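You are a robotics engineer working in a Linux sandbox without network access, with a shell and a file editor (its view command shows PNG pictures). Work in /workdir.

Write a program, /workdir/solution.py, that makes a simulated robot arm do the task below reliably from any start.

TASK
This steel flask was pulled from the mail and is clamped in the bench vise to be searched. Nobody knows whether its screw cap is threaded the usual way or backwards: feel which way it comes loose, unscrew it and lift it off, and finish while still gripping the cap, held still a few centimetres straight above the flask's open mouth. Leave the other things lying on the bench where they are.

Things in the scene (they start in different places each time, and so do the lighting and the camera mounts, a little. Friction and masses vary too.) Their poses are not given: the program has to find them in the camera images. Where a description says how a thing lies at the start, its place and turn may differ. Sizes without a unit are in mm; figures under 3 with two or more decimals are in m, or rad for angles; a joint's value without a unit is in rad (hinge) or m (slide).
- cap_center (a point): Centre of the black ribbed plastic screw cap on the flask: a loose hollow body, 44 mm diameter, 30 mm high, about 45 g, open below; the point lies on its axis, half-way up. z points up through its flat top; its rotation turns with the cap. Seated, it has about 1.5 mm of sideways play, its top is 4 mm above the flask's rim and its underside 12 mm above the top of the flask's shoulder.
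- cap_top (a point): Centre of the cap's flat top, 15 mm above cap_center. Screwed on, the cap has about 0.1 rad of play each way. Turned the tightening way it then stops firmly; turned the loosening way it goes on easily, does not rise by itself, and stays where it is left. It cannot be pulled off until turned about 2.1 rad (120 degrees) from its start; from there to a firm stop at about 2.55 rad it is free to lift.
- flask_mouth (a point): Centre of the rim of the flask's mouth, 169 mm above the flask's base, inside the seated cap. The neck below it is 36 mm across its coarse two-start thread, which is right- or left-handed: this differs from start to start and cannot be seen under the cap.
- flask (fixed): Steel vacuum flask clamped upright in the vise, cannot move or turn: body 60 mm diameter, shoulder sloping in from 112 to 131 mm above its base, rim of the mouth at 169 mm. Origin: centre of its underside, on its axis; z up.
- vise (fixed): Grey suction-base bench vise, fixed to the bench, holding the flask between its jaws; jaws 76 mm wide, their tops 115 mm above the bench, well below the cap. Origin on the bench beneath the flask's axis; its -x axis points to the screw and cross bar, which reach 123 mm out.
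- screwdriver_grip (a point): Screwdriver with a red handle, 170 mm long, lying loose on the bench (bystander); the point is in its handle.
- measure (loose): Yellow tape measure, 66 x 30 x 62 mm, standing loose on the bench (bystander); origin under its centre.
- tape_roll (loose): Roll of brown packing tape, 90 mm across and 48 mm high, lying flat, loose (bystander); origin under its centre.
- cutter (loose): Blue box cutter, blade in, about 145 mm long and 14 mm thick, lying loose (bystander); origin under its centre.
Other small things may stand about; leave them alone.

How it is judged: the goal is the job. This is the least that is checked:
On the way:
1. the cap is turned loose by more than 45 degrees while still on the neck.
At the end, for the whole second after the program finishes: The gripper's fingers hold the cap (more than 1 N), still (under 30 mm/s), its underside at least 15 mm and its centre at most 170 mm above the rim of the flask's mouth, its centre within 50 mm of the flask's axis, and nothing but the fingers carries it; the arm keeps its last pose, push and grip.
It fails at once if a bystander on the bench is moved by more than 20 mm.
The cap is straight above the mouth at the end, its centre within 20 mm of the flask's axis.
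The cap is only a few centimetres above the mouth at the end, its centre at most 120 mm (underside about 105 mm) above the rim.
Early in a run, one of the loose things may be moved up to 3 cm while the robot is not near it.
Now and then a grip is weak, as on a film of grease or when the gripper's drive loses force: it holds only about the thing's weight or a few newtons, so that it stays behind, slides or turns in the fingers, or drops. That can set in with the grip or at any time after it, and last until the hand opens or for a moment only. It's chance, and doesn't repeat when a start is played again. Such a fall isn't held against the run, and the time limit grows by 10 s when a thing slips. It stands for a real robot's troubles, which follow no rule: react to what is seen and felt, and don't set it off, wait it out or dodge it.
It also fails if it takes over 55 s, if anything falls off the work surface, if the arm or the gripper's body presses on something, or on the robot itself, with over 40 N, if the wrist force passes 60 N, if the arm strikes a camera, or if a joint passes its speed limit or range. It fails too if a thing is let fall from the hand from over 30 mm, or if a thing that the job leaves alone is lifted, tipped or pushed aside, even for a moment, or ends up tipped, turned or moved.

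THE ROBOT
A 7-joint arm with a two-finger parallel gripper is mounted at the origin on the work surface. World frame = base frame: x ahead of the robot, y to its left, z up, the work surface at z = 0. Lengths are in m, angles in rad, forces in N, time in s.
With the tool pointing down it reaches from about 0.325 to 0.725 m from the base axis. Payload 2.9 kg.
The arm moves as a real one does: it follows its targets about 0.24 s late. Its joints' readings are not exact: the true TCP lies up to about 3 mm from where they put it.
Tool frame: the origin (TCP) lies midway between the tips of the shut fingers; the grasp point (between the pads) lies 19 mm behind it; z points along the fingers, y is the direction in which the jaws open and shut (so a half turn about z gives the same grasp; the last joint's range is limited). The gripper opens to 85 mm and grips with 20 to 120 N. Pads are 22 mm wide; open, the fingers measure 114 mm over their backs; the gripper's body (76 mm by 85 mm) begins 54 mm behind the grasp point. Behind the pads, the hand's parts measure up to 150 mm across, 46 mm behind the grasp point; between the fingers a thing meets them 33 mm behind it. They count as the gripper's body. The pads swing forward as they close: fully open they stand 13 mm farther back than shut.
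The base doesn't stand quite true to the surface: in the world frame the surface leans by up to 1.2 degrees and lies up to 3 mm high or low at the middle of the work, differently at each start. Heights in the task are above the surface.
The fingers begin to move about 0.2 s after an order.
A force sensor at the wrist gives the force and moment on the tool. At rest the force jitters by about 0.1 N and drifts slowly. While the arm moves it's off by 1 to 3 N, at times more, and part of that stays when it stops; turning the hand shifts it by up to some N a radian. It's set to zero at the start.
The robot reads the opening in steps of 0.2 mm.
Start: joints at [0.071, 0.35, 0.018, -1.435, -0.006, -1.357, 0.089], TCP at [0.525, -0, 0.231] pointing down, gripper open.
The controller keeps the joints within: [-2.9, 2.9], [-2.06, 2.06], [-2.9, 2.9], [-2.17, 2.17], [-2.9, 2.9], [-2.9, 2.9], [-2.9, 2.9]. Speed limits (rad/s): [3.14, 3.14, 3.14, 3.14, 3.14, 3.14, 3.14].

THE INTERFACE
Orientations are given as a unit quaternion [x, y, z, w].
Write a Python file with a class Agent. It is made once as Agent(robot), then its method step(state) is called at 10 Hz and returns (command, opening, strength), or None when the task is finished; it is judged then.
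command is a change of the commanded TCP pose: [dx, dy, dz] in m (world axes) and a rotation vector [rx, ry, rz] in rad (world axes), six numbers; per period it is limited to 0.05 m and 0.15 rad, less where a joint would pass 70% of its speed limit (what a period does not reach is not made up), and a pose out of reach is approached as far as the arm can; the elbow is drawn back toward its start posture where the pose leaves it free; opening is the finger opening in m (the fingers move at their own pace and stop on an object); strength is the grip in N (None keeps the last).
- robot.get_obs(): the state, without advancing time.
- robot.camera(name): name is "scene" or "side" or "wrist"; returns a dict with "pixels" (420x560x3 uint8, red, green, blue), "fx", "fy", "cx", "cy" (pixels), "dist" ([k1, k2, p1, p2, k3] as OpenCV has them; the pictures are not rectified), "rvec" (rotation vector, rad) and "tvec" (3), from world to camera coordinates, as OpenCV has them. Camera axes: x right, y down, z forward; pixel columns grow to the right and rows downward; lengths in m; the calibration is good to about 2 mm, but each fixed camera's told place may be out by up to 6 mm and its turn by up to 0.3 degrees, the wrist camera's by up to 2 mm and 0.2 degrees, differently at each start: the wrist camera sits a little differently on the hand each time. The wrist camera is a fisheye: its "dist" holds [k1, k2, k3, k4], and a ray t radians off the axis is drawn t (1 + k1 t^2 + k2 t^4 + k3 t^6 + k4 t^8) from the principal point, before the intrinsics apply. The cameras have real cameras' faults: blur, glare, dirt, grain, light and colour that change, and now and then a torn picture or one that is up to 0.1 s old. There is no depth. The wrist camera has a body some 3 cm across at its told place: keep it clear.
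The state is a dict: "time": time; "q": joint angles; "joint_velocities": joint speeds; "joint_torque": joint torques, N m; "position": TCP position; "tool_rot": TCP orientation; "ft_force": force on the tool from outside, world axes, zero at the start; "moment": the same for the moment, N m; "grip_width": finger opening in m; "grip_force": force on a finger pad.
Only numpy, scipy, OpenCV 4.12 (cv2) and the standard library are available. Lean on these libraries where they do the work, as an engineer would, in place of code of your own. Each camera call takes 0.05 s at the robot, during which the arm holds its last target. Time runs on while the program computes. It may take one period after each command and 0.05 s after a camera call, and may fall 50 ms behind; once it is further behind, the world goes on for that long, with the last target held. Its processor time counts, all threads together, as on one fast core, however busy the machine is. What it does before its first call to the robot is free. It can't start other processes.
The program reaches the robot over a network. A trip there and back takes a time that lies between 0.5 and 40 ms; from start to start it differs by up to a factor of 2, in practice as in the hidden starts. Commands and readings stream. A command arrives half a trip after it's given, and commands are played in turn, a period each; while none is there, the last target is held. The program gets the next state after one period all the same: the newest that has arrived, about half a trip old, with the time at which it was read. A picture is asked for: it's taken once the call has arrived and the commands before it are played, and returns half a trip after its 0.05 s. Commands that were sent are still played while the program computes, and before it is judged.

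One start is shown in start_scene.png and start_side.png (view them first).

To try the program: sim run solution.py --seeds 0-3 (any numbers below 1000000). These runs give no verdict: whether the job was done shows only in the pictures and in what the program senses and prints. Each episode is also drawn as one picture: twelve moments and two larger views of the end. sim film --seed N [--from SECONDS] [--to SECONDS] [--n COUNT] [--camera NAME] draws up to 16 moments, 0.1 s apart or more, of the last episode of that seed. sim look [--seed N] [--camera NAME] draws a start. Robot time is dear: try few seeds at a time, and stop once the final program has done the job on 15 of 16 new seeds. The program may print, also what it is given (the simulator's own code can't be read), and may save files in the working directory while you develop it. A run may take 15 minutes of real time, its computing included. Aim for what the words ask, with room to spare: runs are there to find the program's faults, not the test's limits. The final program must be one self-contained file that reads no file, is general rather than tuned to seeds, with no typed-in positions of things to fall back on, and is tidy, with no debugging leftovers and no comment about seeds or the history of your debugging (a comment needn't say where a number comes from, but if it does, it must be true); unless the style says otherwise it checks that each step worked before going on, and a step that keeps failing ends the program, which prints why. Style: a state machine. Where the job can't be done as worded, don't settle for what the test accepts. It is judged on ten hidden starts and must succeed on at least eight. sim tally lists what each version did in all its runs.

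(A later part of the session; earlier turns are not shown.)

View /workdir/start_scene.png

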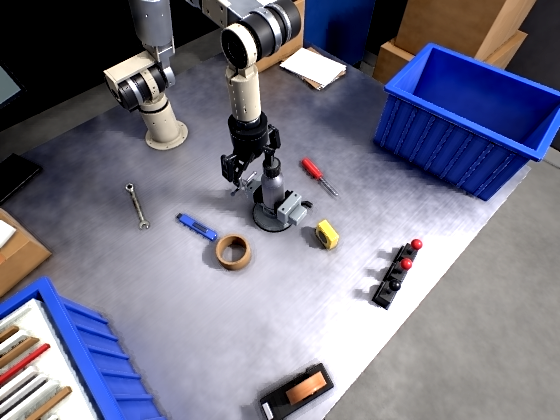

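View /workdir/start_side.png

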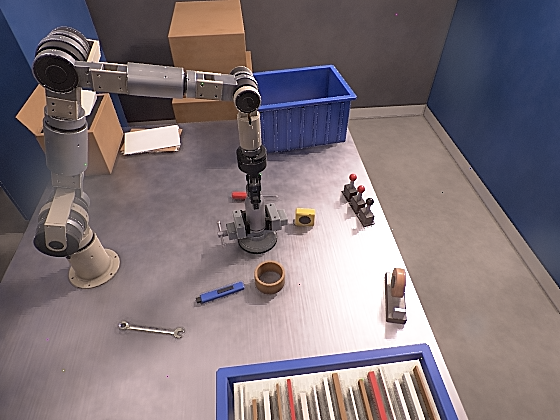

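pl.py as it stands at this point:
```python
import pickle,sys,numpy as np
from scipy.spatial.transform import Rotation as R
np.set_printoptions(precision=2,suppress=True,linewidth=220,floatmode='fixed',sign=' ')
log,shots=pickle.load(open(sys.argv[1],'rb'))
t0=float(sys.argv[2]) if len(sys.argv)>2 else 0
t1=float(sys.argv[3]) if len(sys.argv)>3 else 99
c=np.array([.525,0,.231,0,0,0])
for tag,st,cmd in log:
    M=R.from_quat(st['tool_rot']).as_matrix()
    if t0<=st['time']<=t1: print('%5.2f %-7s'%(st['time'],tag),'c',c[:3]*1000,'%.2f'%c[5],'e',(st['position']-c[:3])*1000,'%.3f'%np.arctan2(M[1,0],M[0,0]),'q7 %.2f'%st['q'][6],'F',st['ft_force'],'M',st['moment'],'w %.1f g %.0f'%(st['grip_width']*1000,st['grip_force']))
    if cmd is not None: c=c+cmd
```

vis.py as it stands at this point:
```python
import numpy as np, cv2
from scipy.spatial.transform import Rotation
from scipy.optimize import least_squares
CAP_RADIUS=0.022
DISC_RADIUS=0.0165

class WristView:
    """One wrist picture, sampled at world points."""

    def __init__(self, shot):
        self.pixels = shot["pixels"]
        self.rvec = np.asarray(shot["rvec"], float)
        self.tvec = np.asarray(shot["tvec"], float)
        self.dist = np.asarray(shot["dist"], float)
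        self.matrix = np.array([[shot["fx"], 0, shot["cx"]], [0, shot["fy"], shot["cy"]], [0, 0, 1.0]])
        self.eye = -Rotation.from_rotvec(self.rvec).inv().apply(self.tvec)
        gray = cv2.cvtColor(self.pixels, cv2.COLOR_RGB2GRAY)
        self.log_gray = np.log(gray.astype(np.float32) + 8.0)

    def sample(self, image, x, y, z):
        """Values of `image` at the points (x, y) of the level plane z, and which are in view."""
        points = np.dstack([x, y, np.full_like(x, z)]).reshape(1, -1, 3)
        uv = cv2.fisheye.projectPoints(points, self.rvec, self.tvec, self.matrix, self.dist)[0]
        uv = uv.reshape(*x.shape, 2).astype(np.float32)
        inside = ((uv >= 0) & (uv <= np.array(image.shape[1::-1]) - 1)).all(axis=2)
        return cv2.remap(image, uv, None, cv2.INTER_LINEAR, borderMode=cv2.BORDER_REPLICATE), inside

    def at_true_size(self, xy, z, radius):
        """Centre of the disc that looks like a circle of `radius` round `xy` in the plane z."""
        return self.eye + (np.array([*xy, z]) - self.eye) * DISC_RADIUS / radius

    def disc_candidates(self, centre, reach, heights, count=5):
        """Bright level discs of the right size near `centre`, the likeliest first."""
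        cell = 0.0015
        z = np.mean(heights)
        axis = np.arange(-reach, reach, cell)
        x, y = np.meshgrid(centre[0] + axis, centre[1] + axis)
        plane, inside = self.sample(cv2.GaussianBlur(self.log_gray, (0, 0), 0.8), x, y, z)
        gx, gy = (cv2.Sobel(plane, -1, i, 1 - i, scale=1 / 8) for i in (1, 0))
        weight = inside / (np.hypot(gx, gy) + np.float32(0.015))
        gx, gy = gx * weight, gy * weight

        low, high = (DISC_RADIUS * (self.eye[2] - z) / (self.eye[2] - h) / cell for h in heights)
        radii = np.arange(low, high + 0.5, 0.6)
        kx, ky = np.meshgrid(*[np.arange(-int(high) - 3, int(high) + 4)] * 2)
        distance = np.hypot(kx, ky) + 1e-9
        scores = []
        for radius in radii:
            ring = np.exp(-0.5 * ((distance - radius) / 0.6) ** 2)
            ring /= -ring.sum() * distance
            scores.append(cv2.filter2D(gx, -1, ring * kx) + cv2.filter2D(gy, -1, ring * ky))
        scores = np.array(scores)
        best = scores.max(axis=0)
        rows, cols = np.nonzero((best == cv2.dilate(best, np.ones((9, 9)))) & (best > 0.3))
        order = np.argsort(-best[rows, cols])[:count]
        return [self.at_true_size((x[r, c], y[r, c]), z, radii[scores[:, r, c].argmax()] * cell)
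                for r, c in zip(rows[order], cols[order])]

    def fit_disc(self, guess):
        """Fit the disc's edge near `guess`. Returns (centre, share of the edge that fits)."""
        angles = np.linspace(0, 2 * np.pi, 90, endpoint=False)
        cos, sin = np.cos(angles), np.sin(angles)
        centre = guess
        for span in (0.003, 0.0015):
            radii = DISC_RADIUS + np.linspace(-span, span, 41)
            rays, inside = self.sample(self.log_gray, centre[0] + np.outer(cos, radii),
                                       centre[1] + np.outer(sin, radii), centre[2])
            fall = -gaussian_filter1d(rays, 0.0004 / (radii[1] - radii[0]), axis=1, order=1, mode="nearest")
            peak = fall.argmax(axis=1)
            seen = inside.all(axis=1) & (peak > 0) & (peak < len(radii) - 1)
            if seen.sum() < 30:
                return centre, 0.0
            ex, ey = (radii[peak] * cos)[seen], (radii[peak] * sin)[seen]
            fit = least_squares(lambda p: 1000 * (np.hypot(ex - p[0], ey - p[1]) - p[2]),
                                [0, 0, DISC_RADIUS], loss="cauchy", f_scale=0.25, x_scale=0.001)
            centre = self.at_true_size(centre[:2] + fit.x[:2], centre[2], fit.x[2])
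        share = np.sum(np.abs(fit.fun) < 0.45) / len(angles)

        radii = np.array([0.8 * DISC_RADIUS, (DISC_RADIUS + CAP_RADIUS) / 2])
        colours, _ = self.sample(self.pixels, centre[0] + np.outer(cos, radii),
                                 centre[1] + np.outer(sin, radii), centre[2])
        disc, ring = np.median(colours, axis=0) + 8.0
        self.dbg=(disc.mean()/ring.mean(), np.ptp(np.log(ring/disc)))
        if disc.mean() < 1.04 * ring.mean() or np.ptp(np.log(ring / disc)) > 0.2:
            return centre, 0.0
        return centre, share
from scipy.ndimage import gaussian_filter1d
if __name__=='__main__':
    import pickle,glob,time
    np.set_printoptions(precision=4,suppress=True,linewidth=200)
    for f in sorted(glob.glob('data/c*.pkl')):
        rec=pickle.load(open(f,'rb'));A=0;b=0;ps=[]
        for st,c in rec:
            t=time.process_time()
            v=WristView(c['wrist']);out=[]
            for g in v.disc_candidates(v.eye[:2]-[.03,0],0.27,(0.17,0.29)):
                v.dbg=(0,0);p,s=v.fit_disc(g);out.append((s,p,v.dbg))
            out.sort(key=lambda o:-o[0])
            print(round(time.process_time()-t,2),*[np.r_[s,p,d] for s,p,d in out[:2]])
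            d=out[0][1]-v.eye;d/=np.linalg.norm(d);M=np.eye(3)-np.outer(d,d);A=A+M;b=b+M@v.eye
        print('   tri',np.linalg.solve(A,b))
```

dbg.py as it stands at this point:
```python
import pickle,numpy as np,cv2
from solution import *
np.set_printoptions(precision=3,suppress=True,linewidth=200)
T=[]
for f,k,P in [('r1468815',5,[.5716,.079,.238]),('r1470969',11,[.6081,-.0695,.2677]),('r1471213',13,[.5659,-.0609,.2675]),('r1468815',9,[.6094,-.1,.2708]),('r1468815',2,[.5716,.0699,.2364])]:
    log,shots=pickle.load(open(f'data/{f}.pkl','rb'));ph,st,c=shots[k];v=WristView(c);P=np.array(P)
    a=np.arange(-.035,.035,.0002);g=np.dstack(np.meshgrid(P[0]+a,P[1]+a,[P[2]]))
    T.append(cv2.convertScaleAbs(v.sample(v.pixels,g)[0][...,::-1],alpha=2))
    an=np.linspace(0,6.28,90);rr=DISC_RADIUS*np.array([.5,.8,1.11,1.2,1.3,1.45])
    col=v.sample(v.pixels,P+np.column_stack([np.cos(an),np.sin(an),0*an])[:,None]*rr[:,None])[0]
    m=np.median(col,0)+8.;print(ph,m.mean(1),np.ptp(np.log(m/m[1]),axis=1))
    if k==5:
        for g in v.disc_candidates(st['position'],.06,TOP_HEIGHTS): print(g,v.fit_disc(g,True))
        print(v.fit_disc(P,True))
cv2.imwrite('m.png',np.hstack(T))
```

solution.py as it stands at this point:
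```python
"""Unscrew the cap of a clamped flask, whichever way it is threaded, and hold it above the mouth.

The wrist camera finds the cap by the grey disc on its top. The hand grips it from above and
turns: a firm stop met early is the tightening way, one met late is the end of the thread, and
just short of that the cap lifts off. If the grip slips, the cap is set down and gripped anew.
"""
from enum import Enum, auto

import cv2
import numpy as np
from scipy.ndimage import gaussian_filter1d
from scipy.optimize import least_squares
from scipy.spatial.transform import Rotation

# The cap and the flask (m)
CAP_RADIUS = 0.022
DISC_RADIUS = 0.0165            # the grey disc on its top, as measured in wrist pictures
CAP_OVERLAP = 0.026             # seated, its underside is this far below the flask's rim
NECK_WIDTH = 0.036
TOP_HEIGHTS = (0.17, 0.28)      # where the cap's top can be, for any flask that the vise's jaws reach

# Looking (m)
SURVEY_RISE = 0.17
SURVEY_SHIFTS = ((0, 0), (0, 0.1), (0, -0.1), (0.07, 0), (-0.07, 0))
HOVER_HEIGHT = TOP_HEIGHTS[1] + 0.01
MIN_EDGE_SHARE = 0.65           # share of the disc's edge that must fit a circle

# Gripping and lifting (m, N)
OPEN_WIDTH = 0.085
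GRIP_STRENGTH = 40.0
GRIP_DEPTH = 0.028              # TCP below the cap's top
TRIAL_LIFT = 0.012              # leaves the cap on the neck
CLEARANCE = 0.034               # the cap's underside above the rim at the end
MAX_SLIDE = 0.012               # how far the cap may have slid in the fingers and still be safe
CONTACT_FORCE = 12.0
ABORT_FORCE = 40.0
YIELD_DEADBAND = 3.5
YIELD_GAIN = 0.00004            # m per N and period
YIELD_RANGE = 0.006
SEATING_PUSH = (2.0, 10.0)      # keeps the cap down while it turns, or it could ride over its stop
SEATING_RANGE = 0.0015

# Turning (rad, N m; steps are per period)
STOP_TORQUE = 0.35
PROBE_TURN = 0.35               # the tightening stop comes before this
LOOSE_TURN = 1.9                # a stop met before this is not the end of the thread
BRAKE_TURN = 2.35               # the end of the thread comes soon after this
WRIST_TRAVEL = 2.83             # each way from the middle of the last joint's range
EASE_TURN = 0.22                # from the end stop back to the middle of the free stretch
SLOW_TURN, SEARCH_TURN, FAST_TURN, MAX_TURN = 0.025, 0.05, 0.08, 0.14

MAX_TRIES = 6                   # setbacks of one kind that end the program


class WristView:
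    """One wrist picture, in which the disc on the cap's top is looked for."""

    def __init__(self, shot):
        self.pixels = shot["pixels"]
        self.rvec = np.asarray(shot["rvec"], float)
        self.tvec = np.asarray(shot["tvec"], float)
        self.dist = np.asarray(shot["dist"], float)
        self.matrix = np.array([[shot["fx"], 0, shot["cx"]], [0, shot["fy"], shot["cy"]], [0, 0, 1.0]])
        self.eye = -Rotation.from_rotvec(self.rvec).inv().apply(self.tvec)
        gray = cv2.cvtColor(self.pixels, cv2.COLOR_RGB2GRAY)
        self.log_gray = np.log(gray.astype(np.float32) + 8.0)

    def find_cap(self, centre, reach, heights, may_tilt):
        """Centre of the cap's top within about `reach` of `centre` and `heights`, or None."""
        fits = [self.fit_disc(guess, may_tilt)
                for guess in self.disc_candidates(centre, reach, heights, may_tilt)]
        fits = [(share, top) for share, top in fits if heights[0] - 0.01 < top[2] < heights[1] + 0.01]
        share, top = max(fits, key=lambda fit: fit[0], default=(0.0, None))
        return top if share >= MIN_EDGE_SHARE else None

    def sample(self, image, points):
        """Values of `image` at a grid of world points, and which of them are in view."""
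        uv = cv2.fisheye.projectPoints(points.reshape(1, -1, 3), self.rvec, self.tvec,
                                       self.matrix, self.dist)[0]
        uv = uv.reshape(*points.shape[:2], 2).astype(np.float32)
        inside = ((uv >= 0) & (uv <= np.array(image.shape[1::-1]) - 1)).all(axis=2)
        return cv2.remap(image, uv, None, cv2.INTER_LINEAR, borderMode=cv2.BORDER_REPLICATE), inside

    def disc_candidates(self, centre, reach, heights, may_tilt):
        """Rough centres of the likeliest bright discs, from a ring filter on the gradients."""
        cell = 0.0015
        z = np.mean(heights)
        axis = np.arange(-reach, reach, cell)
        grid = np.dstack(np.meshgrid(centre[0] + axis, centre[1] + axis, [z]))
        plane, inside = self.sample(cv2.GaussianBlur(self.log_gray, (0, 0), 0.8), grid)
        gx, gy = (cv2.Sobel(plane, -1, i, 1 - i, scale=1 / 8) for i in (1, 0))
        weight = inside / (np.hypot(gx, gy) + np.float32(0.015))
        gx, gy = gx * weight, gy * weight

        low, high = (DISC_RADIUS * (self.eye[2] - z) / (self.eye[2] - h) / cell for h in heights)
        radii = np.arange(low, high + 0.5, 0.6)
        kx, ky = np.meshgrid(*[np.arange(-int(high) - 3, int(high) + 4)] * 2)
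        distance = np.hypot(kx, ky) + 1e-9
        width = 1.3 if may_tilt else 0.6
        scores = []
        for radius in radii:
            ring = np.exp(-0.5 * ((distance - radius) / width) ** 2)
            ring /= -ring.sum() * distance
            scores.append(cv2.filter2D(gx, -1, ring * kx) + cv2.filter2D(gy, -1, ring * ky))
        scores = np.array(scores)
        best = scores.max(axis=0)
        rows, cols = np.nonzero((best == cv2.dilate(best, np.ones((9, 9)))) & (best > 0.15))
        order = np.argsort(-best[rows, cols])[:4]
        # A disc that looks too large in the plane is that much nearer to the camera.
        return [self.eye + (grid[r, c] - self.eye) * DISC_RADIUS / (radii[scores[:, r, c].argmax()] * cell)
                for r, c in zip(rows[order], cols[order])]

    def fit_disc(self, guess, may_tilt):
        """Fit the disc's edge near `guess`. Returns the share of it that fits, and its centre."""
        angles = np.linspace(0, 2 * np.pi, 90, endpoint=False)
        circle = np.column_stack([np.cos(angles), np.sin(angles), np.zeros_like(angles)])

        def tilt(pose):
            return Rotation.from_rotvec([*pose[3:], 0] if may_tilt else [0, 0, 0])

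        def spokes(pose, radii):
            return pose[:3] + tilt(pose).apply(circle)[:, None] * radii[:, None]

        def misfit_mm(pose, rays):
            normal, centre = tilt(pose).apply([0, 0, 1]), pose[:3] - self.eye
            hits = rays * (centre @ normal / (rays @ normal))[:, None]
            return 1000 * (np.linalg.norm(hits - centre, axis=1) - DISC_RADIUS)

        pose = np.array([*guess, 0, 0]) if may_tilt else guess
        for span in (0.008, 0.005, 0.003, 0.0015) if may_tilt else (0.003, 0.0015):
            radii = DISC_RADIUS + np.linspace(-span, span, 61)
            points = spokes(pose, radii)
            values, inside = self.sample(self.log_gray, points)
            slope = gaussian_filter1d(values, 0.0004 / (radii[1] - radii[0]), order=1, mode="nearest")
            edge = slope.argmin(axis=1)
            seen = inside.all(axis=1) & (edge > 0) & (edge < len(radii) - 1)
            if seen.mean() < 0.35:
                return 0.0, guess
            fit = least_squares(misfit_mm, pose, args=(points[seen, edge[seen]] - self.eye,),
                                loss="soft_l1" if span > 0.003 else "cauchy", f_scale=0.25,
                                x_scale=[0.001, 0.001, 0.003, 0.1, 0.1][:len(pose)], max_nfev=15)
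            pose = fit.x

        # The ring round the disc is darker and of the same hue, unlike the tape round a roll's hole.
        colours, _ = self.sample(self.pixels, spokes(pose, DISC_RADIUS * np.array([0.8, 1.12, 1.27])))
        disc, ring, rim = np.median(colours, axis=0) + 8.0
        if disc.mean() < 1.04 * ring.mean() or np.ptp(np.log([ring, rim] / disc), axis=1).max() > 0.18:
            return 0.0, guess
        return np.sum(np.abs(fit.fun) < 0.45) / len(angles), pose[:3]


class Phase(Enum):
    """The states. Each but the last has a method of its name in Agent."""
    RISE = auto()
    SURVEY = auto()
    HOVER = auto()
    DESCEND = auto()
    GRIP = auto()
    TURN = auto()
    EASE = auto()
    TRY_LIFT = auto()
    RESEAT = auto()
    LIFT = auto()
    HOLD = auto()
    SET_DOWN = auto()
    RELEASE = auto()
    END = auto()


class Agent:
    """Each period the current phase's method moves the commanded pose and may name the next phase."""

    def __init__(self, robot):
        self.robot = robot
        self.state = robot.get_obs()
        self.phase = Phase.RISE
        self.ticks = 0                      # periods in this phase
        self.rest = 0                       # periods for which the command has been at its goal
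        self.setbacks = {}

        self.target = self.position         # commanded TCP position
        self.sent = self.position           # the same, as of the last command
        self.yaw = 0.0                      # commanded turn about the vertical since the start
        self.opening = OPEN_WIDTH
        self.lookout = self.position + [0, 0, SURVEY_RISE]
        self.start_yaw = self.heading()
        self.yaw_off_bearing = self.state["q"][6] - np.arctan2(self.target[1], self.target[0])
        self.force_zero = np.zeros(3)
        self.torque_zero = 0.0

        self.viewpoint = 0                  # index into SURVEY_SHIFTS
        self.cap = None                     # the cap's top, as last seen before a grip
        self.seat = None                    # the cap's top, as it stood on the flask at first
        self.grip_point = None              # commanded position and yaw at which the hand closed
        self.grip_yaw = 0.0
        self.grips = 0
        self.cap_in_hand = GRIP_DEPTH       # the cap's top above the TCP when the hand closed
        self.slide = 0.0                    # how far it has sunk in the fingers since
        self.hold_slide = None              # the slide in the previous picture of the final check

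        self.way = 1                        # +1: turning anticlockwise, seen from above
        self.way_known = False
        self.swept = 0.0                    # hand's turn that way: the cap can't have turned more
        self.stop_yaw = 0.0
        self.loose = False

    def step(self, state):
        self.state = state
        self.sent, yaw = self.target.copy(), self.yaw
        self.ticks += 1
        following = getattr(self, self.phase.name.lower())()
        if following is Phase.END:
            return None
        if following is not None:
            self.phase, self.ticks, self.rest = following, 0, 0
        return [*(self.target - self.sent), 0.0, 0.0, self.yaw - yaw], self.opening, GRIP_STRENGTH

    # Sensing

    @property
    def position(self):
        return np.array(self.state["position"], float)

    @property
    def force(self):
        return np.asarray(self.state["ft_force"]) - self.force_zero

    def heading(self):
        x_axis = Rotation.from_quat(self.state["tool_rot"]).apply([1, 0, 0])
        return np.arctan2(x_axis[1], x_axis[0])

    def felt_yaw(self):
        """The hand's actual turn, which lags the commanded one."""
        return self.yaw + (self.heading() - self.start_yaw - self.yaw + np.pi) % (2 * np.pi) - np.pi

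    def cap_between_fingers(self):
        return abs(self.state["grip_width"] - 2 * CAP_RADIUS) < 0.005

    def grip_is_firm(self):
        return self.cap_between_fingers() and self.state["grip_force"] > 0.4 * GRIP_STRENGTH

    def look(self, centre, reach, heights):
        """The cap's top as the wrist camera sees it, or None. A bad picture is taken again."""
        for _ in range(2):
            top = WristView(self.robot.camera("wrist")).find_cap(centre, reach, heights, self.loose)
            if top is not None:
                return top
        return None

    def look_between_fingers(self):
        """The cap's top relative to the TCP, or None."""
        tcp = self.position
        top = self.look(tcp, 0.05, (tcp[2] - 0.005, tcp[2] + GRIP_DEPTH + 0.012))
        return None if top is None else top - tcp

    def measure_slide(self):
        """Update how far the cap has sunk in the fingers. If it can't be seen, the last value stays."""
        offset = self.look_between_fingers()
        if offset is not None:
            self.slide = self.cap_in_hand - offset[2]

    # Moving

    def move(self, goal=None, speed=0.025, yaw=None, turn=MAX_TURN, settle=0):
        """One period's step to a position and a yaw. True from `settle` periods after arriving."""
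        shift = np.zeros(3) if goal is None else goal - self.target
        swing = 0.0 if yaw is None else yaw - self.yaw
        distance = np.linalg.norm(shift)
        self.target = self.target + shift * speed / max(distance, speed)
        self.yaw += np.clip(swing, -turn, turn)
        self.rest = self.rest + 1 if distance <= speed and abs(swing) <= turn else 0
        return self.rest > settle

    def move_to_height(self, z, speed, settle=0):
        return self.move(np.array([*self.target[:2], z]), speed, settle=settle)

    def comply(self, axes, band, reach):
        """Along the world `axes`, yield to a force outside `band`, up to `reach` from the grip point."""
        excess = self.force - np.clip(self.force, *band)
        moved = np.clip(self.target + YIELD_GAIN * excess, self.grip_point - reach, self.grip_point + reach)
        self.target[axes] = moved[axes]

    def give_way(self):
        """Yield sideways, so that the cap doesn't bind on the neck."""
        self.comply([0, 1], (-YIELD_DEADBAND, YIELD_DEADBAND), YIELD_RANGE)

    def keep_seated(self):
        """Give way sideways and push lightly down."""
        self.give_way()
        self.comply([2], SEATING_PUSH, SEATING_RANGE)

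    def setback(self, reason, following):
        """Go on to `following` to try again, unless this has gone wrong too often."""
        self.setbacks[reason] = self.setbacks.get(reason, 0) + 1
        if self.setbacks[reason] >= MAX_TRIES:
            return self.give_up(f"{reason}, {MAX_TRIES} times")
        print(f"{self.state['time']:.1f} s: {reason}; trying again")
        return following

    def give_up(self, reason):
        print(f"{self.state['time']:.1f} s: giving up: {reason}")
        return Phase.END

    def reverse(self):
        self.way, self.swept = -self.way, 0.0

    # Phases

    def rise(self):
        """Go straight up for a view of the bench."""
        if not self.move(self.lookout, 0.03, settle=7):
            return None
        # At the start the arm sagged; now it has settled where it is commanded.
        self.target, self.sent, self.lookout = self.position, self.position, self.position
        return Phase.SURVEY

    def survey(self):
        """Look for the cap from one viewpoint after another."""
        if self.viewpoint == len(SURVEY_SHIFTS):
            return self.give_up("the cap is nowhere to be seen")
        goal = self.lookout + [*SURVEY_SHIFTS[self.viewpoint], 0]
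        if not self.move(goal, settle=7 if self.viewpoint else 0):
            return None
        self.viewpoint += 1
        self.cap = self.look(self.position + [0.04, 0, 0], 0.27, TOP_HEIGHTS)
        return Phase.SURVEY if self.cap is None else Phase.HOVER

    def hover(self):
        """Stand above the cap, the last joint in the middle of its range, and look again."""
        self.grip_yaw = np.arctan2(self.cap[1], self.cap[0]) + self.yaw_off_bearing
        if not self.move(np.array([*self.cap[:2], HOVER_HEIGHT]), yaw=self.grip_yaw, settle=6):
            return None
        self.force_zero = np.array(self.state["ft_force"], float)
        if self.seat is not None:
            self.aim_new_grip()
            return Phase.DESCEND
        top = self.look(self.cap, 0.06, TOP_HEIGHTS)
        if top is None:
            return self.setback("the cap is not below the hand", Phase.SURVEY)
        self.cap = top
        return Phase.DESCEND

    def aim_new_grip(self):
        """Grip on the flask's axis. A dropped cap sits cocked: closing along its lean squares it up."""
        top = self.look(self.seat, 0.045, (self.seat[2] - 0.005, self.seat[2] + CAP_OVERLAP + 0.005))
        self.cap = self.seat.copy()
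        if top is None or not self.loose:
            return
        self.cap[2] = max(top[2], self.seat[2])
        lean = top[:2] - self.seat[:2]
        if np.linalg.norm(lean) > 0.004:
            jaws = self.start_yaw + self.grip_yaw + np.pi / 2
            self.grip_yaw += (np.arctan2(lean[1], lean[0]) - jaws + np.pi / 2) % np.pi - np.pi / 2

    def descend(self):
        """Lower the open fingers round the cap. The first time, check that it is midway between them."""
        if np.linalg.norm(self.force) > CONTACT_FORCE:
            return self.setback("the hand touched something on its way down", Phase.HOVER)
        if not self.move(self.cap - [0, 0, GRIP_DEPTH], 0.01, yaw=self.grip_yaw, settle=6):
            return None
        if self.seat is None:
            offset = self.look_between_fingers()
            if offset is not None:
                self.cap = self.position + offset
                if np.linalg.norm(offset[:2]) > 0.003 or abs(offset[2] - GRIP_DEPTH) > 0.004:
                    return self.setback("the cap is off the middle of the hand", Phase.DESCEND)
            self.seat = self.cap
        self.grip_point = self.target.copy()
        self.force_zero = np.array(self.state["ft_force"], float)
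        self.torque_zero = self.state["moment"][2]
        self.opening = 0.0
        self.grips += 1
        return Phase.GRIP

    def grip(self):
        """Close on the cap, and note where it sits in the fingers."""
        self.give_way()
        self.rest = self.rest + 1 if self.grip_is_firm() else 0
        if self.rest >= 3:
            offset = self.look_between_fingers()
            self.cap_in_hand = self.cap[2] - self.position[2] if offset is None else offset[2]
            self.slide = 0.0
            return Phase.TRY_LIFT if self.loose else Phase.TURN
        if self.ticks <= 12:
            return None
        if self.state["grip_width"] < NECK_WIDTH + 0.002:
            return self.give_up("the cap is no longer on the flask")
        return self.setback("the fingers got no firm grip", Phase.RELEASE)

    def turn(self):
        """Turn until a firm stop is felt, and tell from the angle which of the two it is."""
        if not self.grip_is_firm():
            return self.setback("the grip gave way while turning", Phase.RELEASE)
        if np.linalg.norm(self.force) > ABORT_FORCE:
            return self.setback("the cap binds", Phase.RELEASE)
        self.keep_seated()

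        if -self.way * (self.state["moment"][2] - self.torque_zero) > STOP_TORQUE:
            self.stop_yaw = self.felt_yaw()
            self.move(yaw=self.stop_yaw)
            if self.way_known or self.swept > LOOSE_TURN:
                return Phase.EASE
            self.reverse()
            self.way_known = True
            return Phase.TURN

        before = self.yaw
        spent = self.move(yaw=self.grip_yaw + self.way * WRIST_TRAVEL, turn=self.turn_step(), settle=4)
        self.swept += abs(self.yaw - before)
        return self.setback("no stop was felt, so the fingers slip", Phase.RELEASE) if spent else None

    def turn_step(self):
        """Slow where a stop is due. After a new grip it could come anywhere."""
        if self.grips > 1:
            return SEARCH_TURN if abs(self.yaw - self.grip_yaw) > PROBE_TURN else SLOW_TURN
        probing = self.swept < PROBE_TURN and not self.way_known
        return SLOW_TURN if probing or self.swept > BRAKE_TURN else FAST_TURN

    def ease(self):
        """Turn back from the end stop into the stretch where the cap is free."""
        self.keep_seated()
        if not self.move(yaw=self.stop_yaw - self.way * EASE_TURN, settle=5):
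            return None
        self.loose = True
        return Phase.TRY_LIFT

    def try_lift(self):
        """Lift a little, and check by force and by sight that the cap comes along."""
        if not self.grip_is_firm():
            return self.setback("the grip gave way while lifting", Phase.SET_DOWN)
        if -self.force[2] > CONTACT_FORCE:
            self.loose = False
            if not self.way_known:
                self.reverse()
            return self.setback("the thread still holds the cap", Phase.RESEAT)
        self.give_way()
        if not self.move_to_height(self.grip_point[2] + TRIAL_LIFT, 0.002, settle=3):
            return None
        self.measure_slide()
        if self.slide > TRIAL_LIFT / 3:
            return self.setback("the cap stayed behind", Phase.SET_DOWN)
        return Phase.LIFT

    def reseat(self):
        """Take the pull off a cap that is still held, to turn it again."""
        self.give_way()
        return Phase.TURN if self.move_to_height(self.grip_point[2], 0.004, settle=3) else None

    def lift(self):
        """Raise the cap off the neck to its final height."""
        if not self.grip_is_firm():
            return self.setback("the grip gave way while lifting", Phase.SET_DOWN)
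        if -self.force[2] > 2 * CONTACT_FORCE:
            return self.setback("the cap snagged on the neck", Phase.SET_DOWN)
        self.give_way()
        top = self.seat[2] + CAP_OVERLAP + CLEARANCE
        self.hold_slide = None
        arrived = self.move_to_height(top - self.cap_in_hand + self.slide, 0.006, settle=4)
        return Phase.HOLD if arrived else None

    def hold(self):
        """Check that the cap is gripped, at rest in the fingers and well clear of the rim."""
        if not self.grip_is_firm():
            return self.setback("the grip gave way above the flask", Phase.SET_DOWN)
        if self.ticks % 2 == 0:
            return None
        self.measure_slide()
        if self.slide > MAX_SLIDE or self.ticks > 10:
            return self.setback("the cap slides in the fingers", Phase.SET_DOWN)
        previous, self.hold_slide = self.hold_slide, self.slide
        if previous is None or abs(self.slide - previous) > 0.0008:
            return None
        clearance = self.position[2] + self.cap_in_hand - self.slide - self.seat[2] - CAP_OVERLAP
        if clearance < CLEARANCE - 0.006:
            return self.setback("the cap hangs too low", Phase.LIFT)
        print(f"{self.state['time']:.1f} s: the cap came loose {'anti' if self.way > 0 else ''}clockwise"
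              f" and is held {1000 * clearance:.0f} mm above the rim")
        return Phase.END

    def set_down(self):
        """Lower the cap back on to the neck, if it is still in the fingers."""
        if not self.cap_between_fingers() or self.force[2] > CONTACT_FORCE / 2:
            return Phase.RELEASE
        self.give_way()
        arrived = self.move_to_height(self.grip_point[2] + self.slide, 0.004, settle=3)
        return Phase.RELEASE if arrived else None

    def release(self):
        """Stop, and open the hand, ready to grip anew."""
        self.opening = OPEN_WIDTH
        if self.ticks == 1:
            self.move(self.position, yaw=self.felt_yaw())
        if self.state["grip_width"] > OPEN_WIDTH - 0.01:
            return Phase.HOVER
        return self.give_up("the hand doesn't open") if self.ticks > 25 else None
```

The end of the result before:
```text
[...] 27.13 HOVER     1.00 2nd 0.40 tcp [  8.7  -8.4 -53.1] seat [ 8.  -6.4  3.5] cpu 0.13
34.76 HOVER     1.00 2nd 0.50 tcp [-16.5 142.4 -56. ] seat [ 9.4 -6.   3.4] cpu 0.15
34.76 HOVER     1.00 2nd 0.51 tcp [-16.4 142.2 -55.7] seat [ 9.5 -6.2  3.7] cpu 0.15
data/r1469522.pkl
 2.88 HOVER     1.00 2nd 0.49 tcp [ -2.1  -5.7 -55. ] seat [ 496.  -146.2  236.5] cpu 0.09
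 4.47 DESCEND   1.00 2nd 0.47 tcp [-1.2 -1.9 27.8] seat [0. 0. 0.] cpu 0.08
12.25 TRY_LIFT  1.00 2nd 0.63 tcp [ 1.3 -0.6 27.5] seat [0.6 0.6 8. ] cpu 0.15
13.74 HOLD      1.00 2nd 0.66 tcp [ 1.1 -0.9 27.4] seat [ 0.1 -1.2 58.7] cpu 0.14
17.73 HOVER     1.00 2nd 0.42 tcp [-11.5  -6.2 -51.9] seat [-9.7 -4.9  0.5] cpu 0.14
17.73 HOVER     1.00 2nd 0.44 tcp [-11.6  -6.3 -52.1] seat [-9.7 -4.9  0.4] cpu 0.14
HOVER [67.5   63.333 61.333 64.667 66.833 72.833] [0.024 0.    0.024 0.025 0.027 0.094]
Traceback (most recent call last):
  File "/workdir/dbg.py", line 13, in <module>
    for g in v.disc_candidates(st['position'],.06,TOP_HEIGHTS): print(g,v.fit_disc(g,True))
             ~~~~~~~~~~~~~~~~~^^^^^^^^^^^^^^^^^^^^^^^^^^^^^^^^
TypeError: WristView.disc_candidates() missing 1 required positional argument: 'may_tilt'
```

```bash
cd /workdir; python3 - <<'E'
import pickle,numpy as np
from solution import *
np.set_printoptions(precision=4,suppress=True,linewidth=200)
log,shots=pickle.load(open('data/r1468815.pkl','rb'));seat=np.array([.5716,.0699,.2364])
for k in (5,6):
  v=WristView(shots[k][2])
  for reach in (.045,.036):
    for g in v.disc_candidates(seat,reach,(.2314,.2674),True): s,p=v.fit_disc(g,True);print(reach,g-seat,s,p-seat)
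  for a in np.arange(0,6.28,1.05):
    s,p=v.fit_disc(seat+.009*np.array([np.cos(a),np.sin(a),0]),True);print(a,s,p-seat)
E
```

```text
0.045 [-0.0142 -0.0275 -0.005 ] 0.4666666666666667 [ 0.0033 -0.0187  0.0376]
0.045 [ 0.0159 -0.0331  0.0064] 0.43333333333333335 [ 0.0183 -0.0293  0.0079]
0.045 [-0.0158 -0.0177 -0.005 ] 0.0 [-0.0158 -0.0177 -0.005 ]
0.045 [-0.017  -0.0034  0.0256] 0.0 [-0.017  -0.0034  0.0256]
0.036 [-0.0158 -0.0177 -0.005 ] 0.0 [-0.0158 -0.0177 -0.005 ]
0.036 [-0.0306 -0.0111 -0.005 ] 0.0 [-0.0306 -0.0111 -0.005 ]
0.036 [ 0.0105 -0.0341 -0.005 ] 0.3888888888888889 [ 0.0132 -0.0313 -0.001 ]
0.036 [ 0.0007 -0.0341 -0.005 ] 0.0 [ 0.0007 -0.0341 -0.005 ]
0.0 0.0 [0.009 0.    0.   ]
1.05 1.0 [0.0044 0.0147 0.0003]
2.1 0.5444444444444444 [0.0222 0.011  0.0605]
3.1500000000000004 0.0 [-0.009  -0.0001  0.    ]
4.2 0.34444444444444444 [ 0.0081 -0.0021  0.0423]
5.25 0.0 [ 0.0046 -0.0077  0.    ]
0.045 [-0.0142 -0.0275 -0.005 ] 0.4111111111111111 [ 0.0046 -0.0181  0.0418]
0.045 [-0.0158 -0.0176 -0.005 ] 0.5333333333333333 [ 0.0155 -0.0089  0.0633]
0.045 [ 0.0105 -0.0341 -0.005 ] 0.0 [ 0.0105 -0.0341 -0.005 ]
0.045 [-0.017  -0.0048  0.0256] 0.0 [-0.017  -0.0048  0.0256]
0.036 [-0.0158 -0.0176 -0.005 ] 0.5333333333333333 [ 0.0155 -0.0089  0.0633]
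0.036 [-0.0018 -0.0212  0.0339] 0.45555555555555555 [ 0.0074 -0.0176  0.0491]
0.036 [-0.0246 -0.0098  0.0064] 0.0 [-0.0246 -0.0098  0.0064]
0.036 [ 0.0023 -0.0341 -0.005 ] 0.3888888888888889 [ 0.0086 -0.0284  0.0166]
0.0 0.0 [0.009 0.    0.   ]
1.05 1.0 [ 0.0044  0.0148 -0.    ]
2.1 0.6111111111111112 [0.0209 0.0117 0.0567]
3.1500000000000004 0.0 [-0.009  -0.0001  0.    ]
4.2 0.0 [-0.0044 -0.0078  0.    ]
5.25 0.0 [ 0.0046 -0.0077  0.    ]
```

```bash
cd /workdir; python3 - <<'E'
s=open('solution.py').read()
def rep(a,b):
    global s
    assert s.count(a)==1,a
    s=s.replace(a,b)
a=s.index("        fits = [self.fit_disc");b=s.index("    def sample")
s=s[:a]+'''        guesses = self.disc_candidates(centre, reach, heights)
        if may_tilt:    # the ring filter can miss a disc that leans
            guesses += [centre + 0.01 * np.array([np.cos(a), np.sin(a), 0]) for a in np.arange(8) * np.pi / 4]
        best_share, best_top = MIN_EDGE_SHARE, None
        for guess in guesses:
            share, top = self.fit_disc(guess, may_tilt)
            if share > best_share and heights[0] - 0.01 < top[2] < heights[1] + 0.01:
                best_share, best_top = share, top
            if best_share > 0.95:
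                break
        return best_top

'''+s[b:]
rep("reach, heights, may_tilt):\n        \"\"\"Rough centres of the likeliest bright discs","reach, heights):\n        \"\"\"Rough centres of the likeliest bright, level discs")
rep("        width = 1.3 if may_tilt else 0.6\n","")
rep("/ width","/ 0.6")
rep("(best > 0.15)","(best > 0.3)")
rep("MIN_EDGE_SHARE = 0.65","MIN_EDGE_SHARE = 0.72")
rep("self.look(tcp, 0.05,","self.look(tcp + [0, 0, GRIP_DEPTH], 0.05,")
open('solution.py','w').write(s)
E
cat > inj_drop.txt <<'E'
def inject(s,st,o):
    if 't' not in s.mem and s.phase.name=='HOLD': s.mem['t']=st['time']; s.mem['g']=s.grips
    if 't' in s.mem and st['time']<s.mem['t']+0.45: return o[0],0.046,o[2]
    return o
_step=Agent.step
def step(s,st):
    if 't' in s.mem and s.phase.name=='HOLD' and s.grips==s.mem['g']: s.hold_slide=None
    return _step(s,st)
Agent.step=step
E
cat solution.py wrap.txt inj_drop.txt > dev.py; sim run dev.py --seeds 6-9
```

```text
seed 6: ran (26.35 s, 1.8 s of it while the program computed)
  peaks (forces smoothed over 0.04 s; joint_speed as a share of its limit): {'wrist_N': 25.66, 'joint_speed': 0.44}
  printed:
    13.8 s: the grip gave way above the flask; trying again
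    24.4 s: the cap came loose anticlockwise and is held 36 mm above the rim
    RISE@0.0 SURVEY@1.3 HOVER@1.5 DESCEND@2.8 GRIP@4.4 TURN@5.3 EASE@10.7 TRY_LIFT@11.4 LIFT@12.4 HOLD@13.7 SET_DOWN@13.9 RELEASE@14.4 HOVER@15.3 DESCEND@17.8 GRIP@19.3 TRY_LIFT@20.7 LIFT@22.4 HOLD@23.7
    /workdir/data/r1501139.pkl seat [0.5717 0.0699 0.2367] slide 0.0000 maxMz 0.78 q7 2.57 shots 15 dxy [0.003  0.0012]
seed 7: ran (24.12 s, 0.07 s of it while the program computed)
  peaks (forces smoothed over 0.04 s; joint_speed as a share of its limit): {'wrist_N': 21.23, 'joint_speed': 0.44}
  printed:
    13.8 s: the grip gave way above the flask; trying again
    22.7 s: the cap came loose clockwise and is held 35 mm above the rim
    RISE@0.0 SURVEY@1.3 HOVER@1.5 DESCEND@2.9 GRIP@4.5 TURN@5.4 EASE@10.7 TRY_LIFT@11.4 LIFT@12.3 HOLD@13.7 SET_DOWN@13.9 RELEASE@14.4 HOVER@15.3 DESCEND@17.8 GRIP@19.3 TRY_LIFT@20.2 LIFT@21.3 HOLD@22.5
    /workdir/data/r1499544.pkl seat [0.5668 0.1106 0.2362] slide -0.0002 maxMz 0.79 q7 2.60 shots 11 dxy [-0.0002 -0.001 ]
seed 8: ran (24.7 s, 0.37 s of it while the program computed)
  peaks (forces smoothed over 0.04 s; joint_speed as a share of its limit): {'wrist_N': 29.95, 'joint_speed': 0.44}
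  printed:
    14.0 s: the grip gave way above the flask; trying again
    23.2 s: the cap came loose anticlockwise and is held 35 mm above the rim
    RISE@0.0 SURVEY@1.3 HOVER@1.5 DESCEND@2.9 GRIP@4.5 TURN@5.4 EASE@10.8 TRY_LIFT@11.5 LIFT@12.5 HOLD@13.8 SET_DOWN@14.1 RELEASE@14.6 HOVER@15.5 DESCEND@17.9 GRIP@19.4 TRY_LIFT@20.4 LIFT@21.6 HOLD@22.9
    /workdir/data/r1500169.pkl seat [0.5049 0.1302 0.2344] slide 0.0001 maxMz 0.89 q7 2.60 shots 11 dxy [0.0037 0.0024]
seed 9: ran (36.18 s, 1.61 s of it while the program computed)
  peaks (forces smoothed over 0.04 s; joint_speed as a share of its limit): {'wrist_N': 19.94, 'joint_speed': 0.43}
  printed:
    14.0 s: the grip gave way above the flask; trying again
    20.6 s: the fingers got no firm grip; trying again
    25.4 s: the fingers got no firm grip; trying again
    34.3 s: the cap came loose anticlockwise and is held 38 mm above the rim
    RISE@0.0 SURVEY@1.3 HOVER@1.5 DESCEND@3.0 GRIP@4.6 TURN@5.5 EASE@10.8 TRY_LIFT@11.5 LIFT@12.5 HOLD@13.8 SET_DOWN@14.1 RELEASE@14.6 HOVER@15.5 DESCEND@17.9 GRIP@19.4 RELEASE@20.8 HOVER@21.4 DESCEND@22.7 GRIP@24.2 RELEASE@25.5 HOVER@26.1 DESCEND@27.7 GRIP@29.2 TRY_LIFT@30.2 LIFT@31.4 HOLD@32.7
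    /workdir/data/r1503043.pkl seat [ 0.4956 -0.1464  0.2368] slide -0.0035 maxMz 0.74 q7 2.58 shots 17 dxy [-0.0012 -0.0019]
seed 6 drawn, picture: /workdir/pics/film_28_6.png
seed 7 drawn, picture: /workdir/pics/film_28_7.png
seed 8 drawn, picture: /workdir/pics/film_28_8.png
seed 9 drawn, picture: /workdir/pics/film_28_9.png
4 run
```

```bash
cd /workdir; python3 pl.py data/r1503043.pkl 19 21 | cut -c1-15,70-;python3 pl.py data/r1503043.pkl 24.5 25.5| cut -c1-15,70-; python3 pl.py data/r1503043.pkl 29.5 | awk 'NR%2'| cut -c1-15,70-; python3 pl.py data/r1501139.pkl 19.5| awk 'NR%2'| cut -c1-15,70-;python3 pl.py data/r1500169.pkl 19.5| awk 'NR%2'| cut -c1-15,70-; python3 - <<'E'
import pickle,cv2,numpy as np
T=[]
for f in ['r1501139','r1500169','r1503043']:
    log,shots=pickle.load(open(f'data/{f}.pkl','rb'))
    i=[k for k,s in enumerate(shots) if s[0]=='HOLD'][0]
    S=shots[i+1:];seen=set()
    for ph,st,c in S:
        if (ph,round(st['time'])) in seen: continue
        seen.add((ph,round(st['time'])))
        im=cv2.convertScaleAbs(c['pixels'][100:,120:440,::-1],alpha=1.6);cv2.putText(im,'%s %s %.1f'%(f[-3:],ph,st['time']),(5,25),0,.7,(0,255,255),2);T.append(im)
while len(T)%5:T.append(T[0]*0)
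cv2.imwrite('m.png',np.vstack([np.hstack(T[i:i+5]) for i in range(0,len(T),5)]))
E
```

View /workdir/m.png

```text
19.05 DESCEND c -1.049 q7 0.77 F [-0.51 -0.99  0.16] M [-0.00  0.00  0.01] w 85.0 g 0
19.15 DESCEND c -1.058 q7 0.78 F [-1.13 -1.06  0.14] M [ 0.01 -0.00  0.01] w 85.0 g 0
19.25 DESCEND c -1.063 q7 0.79 F [-0.78 -1.08 -0.34] M [ 0.00  0.00  0.01] w 85.0 g 0
19.35 DESCEND c -1.065 q7 0.79 F [-0.50 -0.52  0.07] M [ 0.00 -0.00  0.01] w 85.0 g 0
19.45 GRIP    c -1.065 q7 0.80 F [-0.42 -0.53  0.06] M [ 0.01 -0.01  0.01] w 85.0 g 0
19.55 GRIP    c -1.066 q7 0.80 F [-0.72 -0.81 -0.06] M [ 0.01 -0.00  0.01] w 85.0 g 0
19.65 GRIP    c -1.066 q7 0.80 F [-0.44 -0.87 -0.26] M [ 0.00 -0.02  0.01] w 77.2 g 0
19.75 GRIP    c -1.066 q7 0.81 F [-1.53 -0.87  0.72] M [-0.07  0.17  0.01] w 63.4 g 1
19.85 GRIP    c -1.063 q7 0.80 F [-3.69 -2.06  0.06] M [-0.17  0.53  0.00] w 49.5 g 42
19.95 GRIP    c -1.062 q7 0.80 F [-4.93 -2.34  1.56] M [-0.29  0.78  0.02] w 49.1 g 41
20.05 GRIP    c -1.063 q7 0.81 F [-4.18 -4.01  1.10] M [-0.66  0.74  0.04] w 49.1 g 41
20.15 GRIP    c -1.064 q7 0.81 F [-4.77 -4.59  1.17] M [-0.76  0.81  0.04] w 49.1 g 41
20.25 GRIP    c -1.064 q7 0.81 F [-4.62 -4.70  1.17] M [-0.76  0.77  0.05] w 49.1 g 41
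20.35 GRIP    c -1.064 q7 0.81 F [-4.32 -4.66  1.16] M [-0.76  0.73  0.04] w 49.1 g 41
20.45 GRIP    c -1.064 q7 0.81 F [-4.67 -4.35  1.37] M [-0.73  0.79  0.04] w 49.1 g 41
20.55 GRIP    c -1.064 q7 0.82 F [-4.73 -4.44  1.34] M [-0.73  0.78  0.03] w 49.1 g 41
20.65 GRIP    c -1.064 q7 0.82 F [-4.58 -4.38  1.30] M [-0.72  0.78  0.04] w 49.1 g 41
20.75 RELEASE c -1.064 q7 0.82 F [-4.53 -4.37  1.31] M [-0.72  0.77  0.04] w 49.1 g 41
20.85 RELEASE c -1.064 q7 0.82 F [-4.52 -4.23  1.39] M [-0.71  0.76  0.04] w 49.1 g 41
20.95 RELEASE c -1.064 q7 0.82 F [-3.98 -3.06  1.66] M [-0.46  0.68  0.03] w 49.1 g 41
24.53 GRIP    c -1.207 q7 0.98 F [-2.15 -1.21  0.39] M [-0.07  0.23  0.00] w 63.4 g 1
24.63 GRIP    c -1.207 q7 0.98 F [-4.83 -2.39  0.92] M [-0.12  0.70 -0.00] w 49.5 g 42
24.73 GRIP    c -1.203 q7 0.97 F [-5.80 -1.84  5.76] M [-0.26  1.01  0.04] w 49.1 g 41
24.83 GRIP    c -1.202 q7 0.98 F [-7.93 -1.58  8.66] M [-0.17  1.39  0.04] w 49.1 g 41
24.93 GRIP    c -1.202 q7 0.98 F [-9.36 -0.99 10.71] M [-0.03  1.67  0.03] w 49.1 g 41
25.03 GRIP    c -1.202 q7 0.98 F [-9.53 -0.58 13.01] M [ 0.02  1.71  0.02] w 49.1 g 41
25.13 GRIP    c -1.202 q7 0.98 F [-10.11  -0.18  15.27] M [ 0.09  1.83  0.02] w 49.1 g 41
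25.23 GRIP    c -1.202 q7 0.98 F [-8.82 -0.71 13.96] M [-0.00  1.59  0.02] w 49.1 g 41
25.33 GRIP    c -1.202 q7 0.98 F [-7.74 -1.17 13.38] M [-0.07  1.37  0.02] w 49.1 g 41
25.43 GRIP    c -1.202 q7 0.98 F [-6.48 -1.58 12.83] M [-0.15  1.15  0.02] w 49.1 g 41
29.51 GRIP    c -1.108 q7 0.90 F [-4.02 -1.78  2.70] M [-0.32  0.77  0.01] w 63.4 g 2
29.71 GRIP    c -1.104 q7 0.88 F [-7.73 -2.92 12.19] M [-0.48  1.50  0.05] w 48.9 g 39
29.91 GRIP    c -1.104 q7 0.89 F [-8.99 -1.48 13.28] M [-0.21  1.73  0.07] w 48.9 g 39
30.32 TRY_LIFT ] -1.105 q7 0.89 F [-8.97 -1.30 16.12] M [-0.16  1.76  0.06] w 48.9 g 40
30.52 TRY_LIFT ] -1.105 q7 0.89 F [-6.16 -2.36 12.84] M [-0.37  1.18  0.06] w 48.9 g 39
30.72 TRY_LIFT ] -1.105 q7 0.89 F [-0.91 -4.29  5.36] M [-0.69  0.14  0.01] w 48.7 g 40
30.92 TRY_LIFT ] -1.120 q7 0.90 F [-0.78 -7.65 -2.48] M [-1.30  0.18  0.01] w 48.7 g 42
31.12 TRY_LIFT ] -1.120 q7 0.91 F [-0.25 -8.20 -7.41] M [-1.45 -0.01  0.01] w 48.5 g 42
31.53 LIFT    c21] -1.120 q7 0.91 F [-0.13 -7.78 -8.46] M [-1.39 -0.07  0.02] w 48.5 g 43
31.73 LIFT    c18] -1.119 q7 0.90 F [  1.24 -10.11 -19.20] M [-1.86 -0.33  0.05] w 48.5 g 44
31.93 LIFT    c13] -1.111 q7 0.89 F [ -6.67 -10.49 -11.07] M [-1.89  1.02  0.06] w 48.5 g 44
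32.13 LIFT    c08] -1.108 q7 0.90 F [-2.84 -2.73 -1.56] M [-0.43  0.46  0.02] w 48.5 g 45
32.33 LIFT    c35] -1.091 q7 0.90 F [-0.34  2.65 -1.22] M [ 0.23 -0.06  0.02] w 48.5 g 45
32.53 LIFT    c -1.110 q7 0.90 F [-1.47 -0.14 -0.56] M [-0.01 -0.01  0.01] w 48.5 g 45
32.73 HOLD    c -1.109 q7 0.90 F [-0.61 -0.65 -0.73] M [ 0.03 -0.01  0.01] w 48.5 g 45
33.51 HOLD    c -1.109 q7 0.90 F [-0.55 -0.83 -0.83] M [ 0.01 -0.01  0.01] w 48.5 g 45
34.29 HOLD    c -1.109 q7 0.90 F [-0.66 -0.83 -0.73] M [ 0.01 -0.01  0.01] w 48.5 g 45
19.53 GRIP    c -0.567 q7 0.71 F [ 0.27 -0.42  0.81] M [-0.01 -0.00  0.02] w 77.2 g 0
19.73 GRIP    c -0.562 q7 0.71 F [ 4.42  5.02  5.06] M [ 0.97 -0.72  0.02] w 49.1 g 42
19.93 GRIP    c -0.559 q7 0.72 F [ 3.06  5.58  4.54] M [ 1.16 -0.55  0.02] w 48.7 g 41
20.71 TRY_LIFT ] -0.559 q7 0.73 F [ 4.63  5.52  3.93] M [ 1.14 -0.83  0.02] w 48.7 g 41
20.91 TRY_LIFT ] -0.559 q7 0.73 F [ 3.83  5.20  2.47] M [ 1.07 -0.70  0.02] w 48.7 g 41
21.11 TRY_LIFT ] -0.559 q7 0.73 F [ 3.92  4.45 -1.16] M [ 0.99 -0.70  0.02] w 48.7 g 42
21.31 TRY_LIFT ] -0.550 q7 0.73 F [ 8.19  5.26 -3.68] M [ 1.11 -1.49  0.03] w 48.7 g 42
21.51 TRY_LIFT ] -0.549 q7 0.73 F [ 7.64  5.30 -2.30] M [ 1.10 -1.41  0.04] w 48.7 g 42
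22.38 LIFT    c -0.550 q7 0.74 F [ 7.46  4.80 -3.32] M [ 1.02 -1.37  0.03] w 48.7 g 42
22.57 LIFT    c40] -0.550 q7 0.74 F [ 8.64  4.46 -5.35] M [ 0.95 -1.58  0.04] w 48.7 g 42
22.77 LIFT    c17] -0.550 q7 0.74 F [ 15.15   5.82 -15.86] M [ 1.19 -2.76  0.04] w 48.5 g 44
22.98 LIFT    c04] -0.554 q7 0.75 F [ 0.11  1.20  0.04] M [ 0.11 -0.06  0.00] w 48.5 g 45
23.18 LIFT    c66] -0.562 q7 0.76 F [-1.20 -1.47 -0.43] M [-0.05  0.08  0.01] w 48.5 g 46
23.38 LIFT    c -0.571 q7 0.76 F [-0.15 -0.29  0.41] M [-0.03 -0.00  0.01] w 48.5 g 46
23.57 LIFT    c -0.568 q7 0.77 F [ 0.53 -0.27  0.55] M [-0.02  0.00  0.01] w 48.5 g 46
24.31 HOLD    c -0.567 q7 0.77 F [ 0.51 -0.35  0.07] M [-0.02 -0.00  0.02] w 48.5 g 46
19.55 GRIP    c -0.787 q7 1.05 F [-0.08  0.70  0.61] M [-0.00  0.01  0.01] w 85.0 g 0
19.75 GRIP    c -0.788 q7 1.05 F [-0.53  0.93  0.62] M [ 0.01 -0.00  0.00] w 63.4 g 0
19.95 GRIP    c -0.773 q7 1.05 F [ 4.01  5.15  2.68] M [ 0.86 -0.87  0.01] w 48.7 g 41
20.15 GRIP    c -0.773 q7 1.05 F [ 4.64  5.22  2.39] M [ 0.88 -0.98  0.02] w 48.7 g 41
20.52 TRY_LIFT ] -0.773 q7 1.06 F [ 4.94  5.14  2.14] M [ 0.88 -1.05  0.01] w 48.7 g 41
20.73 TRY_LIFT ] -0.773 q7 1.06 F [ 2.44  4.00 -0.54] M [ 0.64 -0.57  0.02] w 48.7 g 41
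20.93 TRY_LIFT ] -0.775 q7 1.07 F [ 7.92  5.39 -3.93] M [ 0.93 -1.61  0.05] w 48.7 g 42
21.12 TRY_LIFT ] -0.775 q7 1.07 F [12.00  5.29 -8.06] M [ 0.98 -2.43  0.09] w 48.7 g 43
21.32 TRY_LIFT ] -0.774 q7 1.07 F [ 8.58  5.93 -0.81] M [ 1.02 -1.78  0.09] w 48.7 g 43
21.68 LIFT    c -0.774 q7 1.08 F [ 8.05  5.54 -1.60] M [ 0.95 -1.65  0.08] w 48.7 g 43
21.88 LIFT    c68] -0.775 q7 1.08 F [ 12.40   5.85 -14.83] M [ 0.96 -2.46  0.06] w 48.5 g 44
22.07 LIFT    c24] -0.772 q7 1.09 F [ 17.15  13.49 -20.34] M [ 2.47 -3.38  0.01] w 48.5 g 46
22.27 LIFT    c51] -0.777 q7 1.09 F [-0.04  1.76  1.44] M [ 0.17 -0.08  0.01] w 48.5 g 46
22.48 LIFT    c31] -0.791 q7 1.10 F [-0.32  0.43 -0.04] M [-0.01  0.00  0.00] w 48.5 g 46
22.68 LIFT    c -0.791 q7 1.10 F [-0.30  1.00  0.57] M [-0.00  0.00  0.00] w 48.5 g 46
22.88 HOLD    c -0.785 q7 1.11 F [-0.50  0.85  0.12] M [-0.00  0.01  0.01] w 48.5 g 46
23.23 HOLD    c -0.785 q7 1.11 F [-0.49  0.39  0.36] M [-0.02  0.01  0.01] w 48.5 g 46
```

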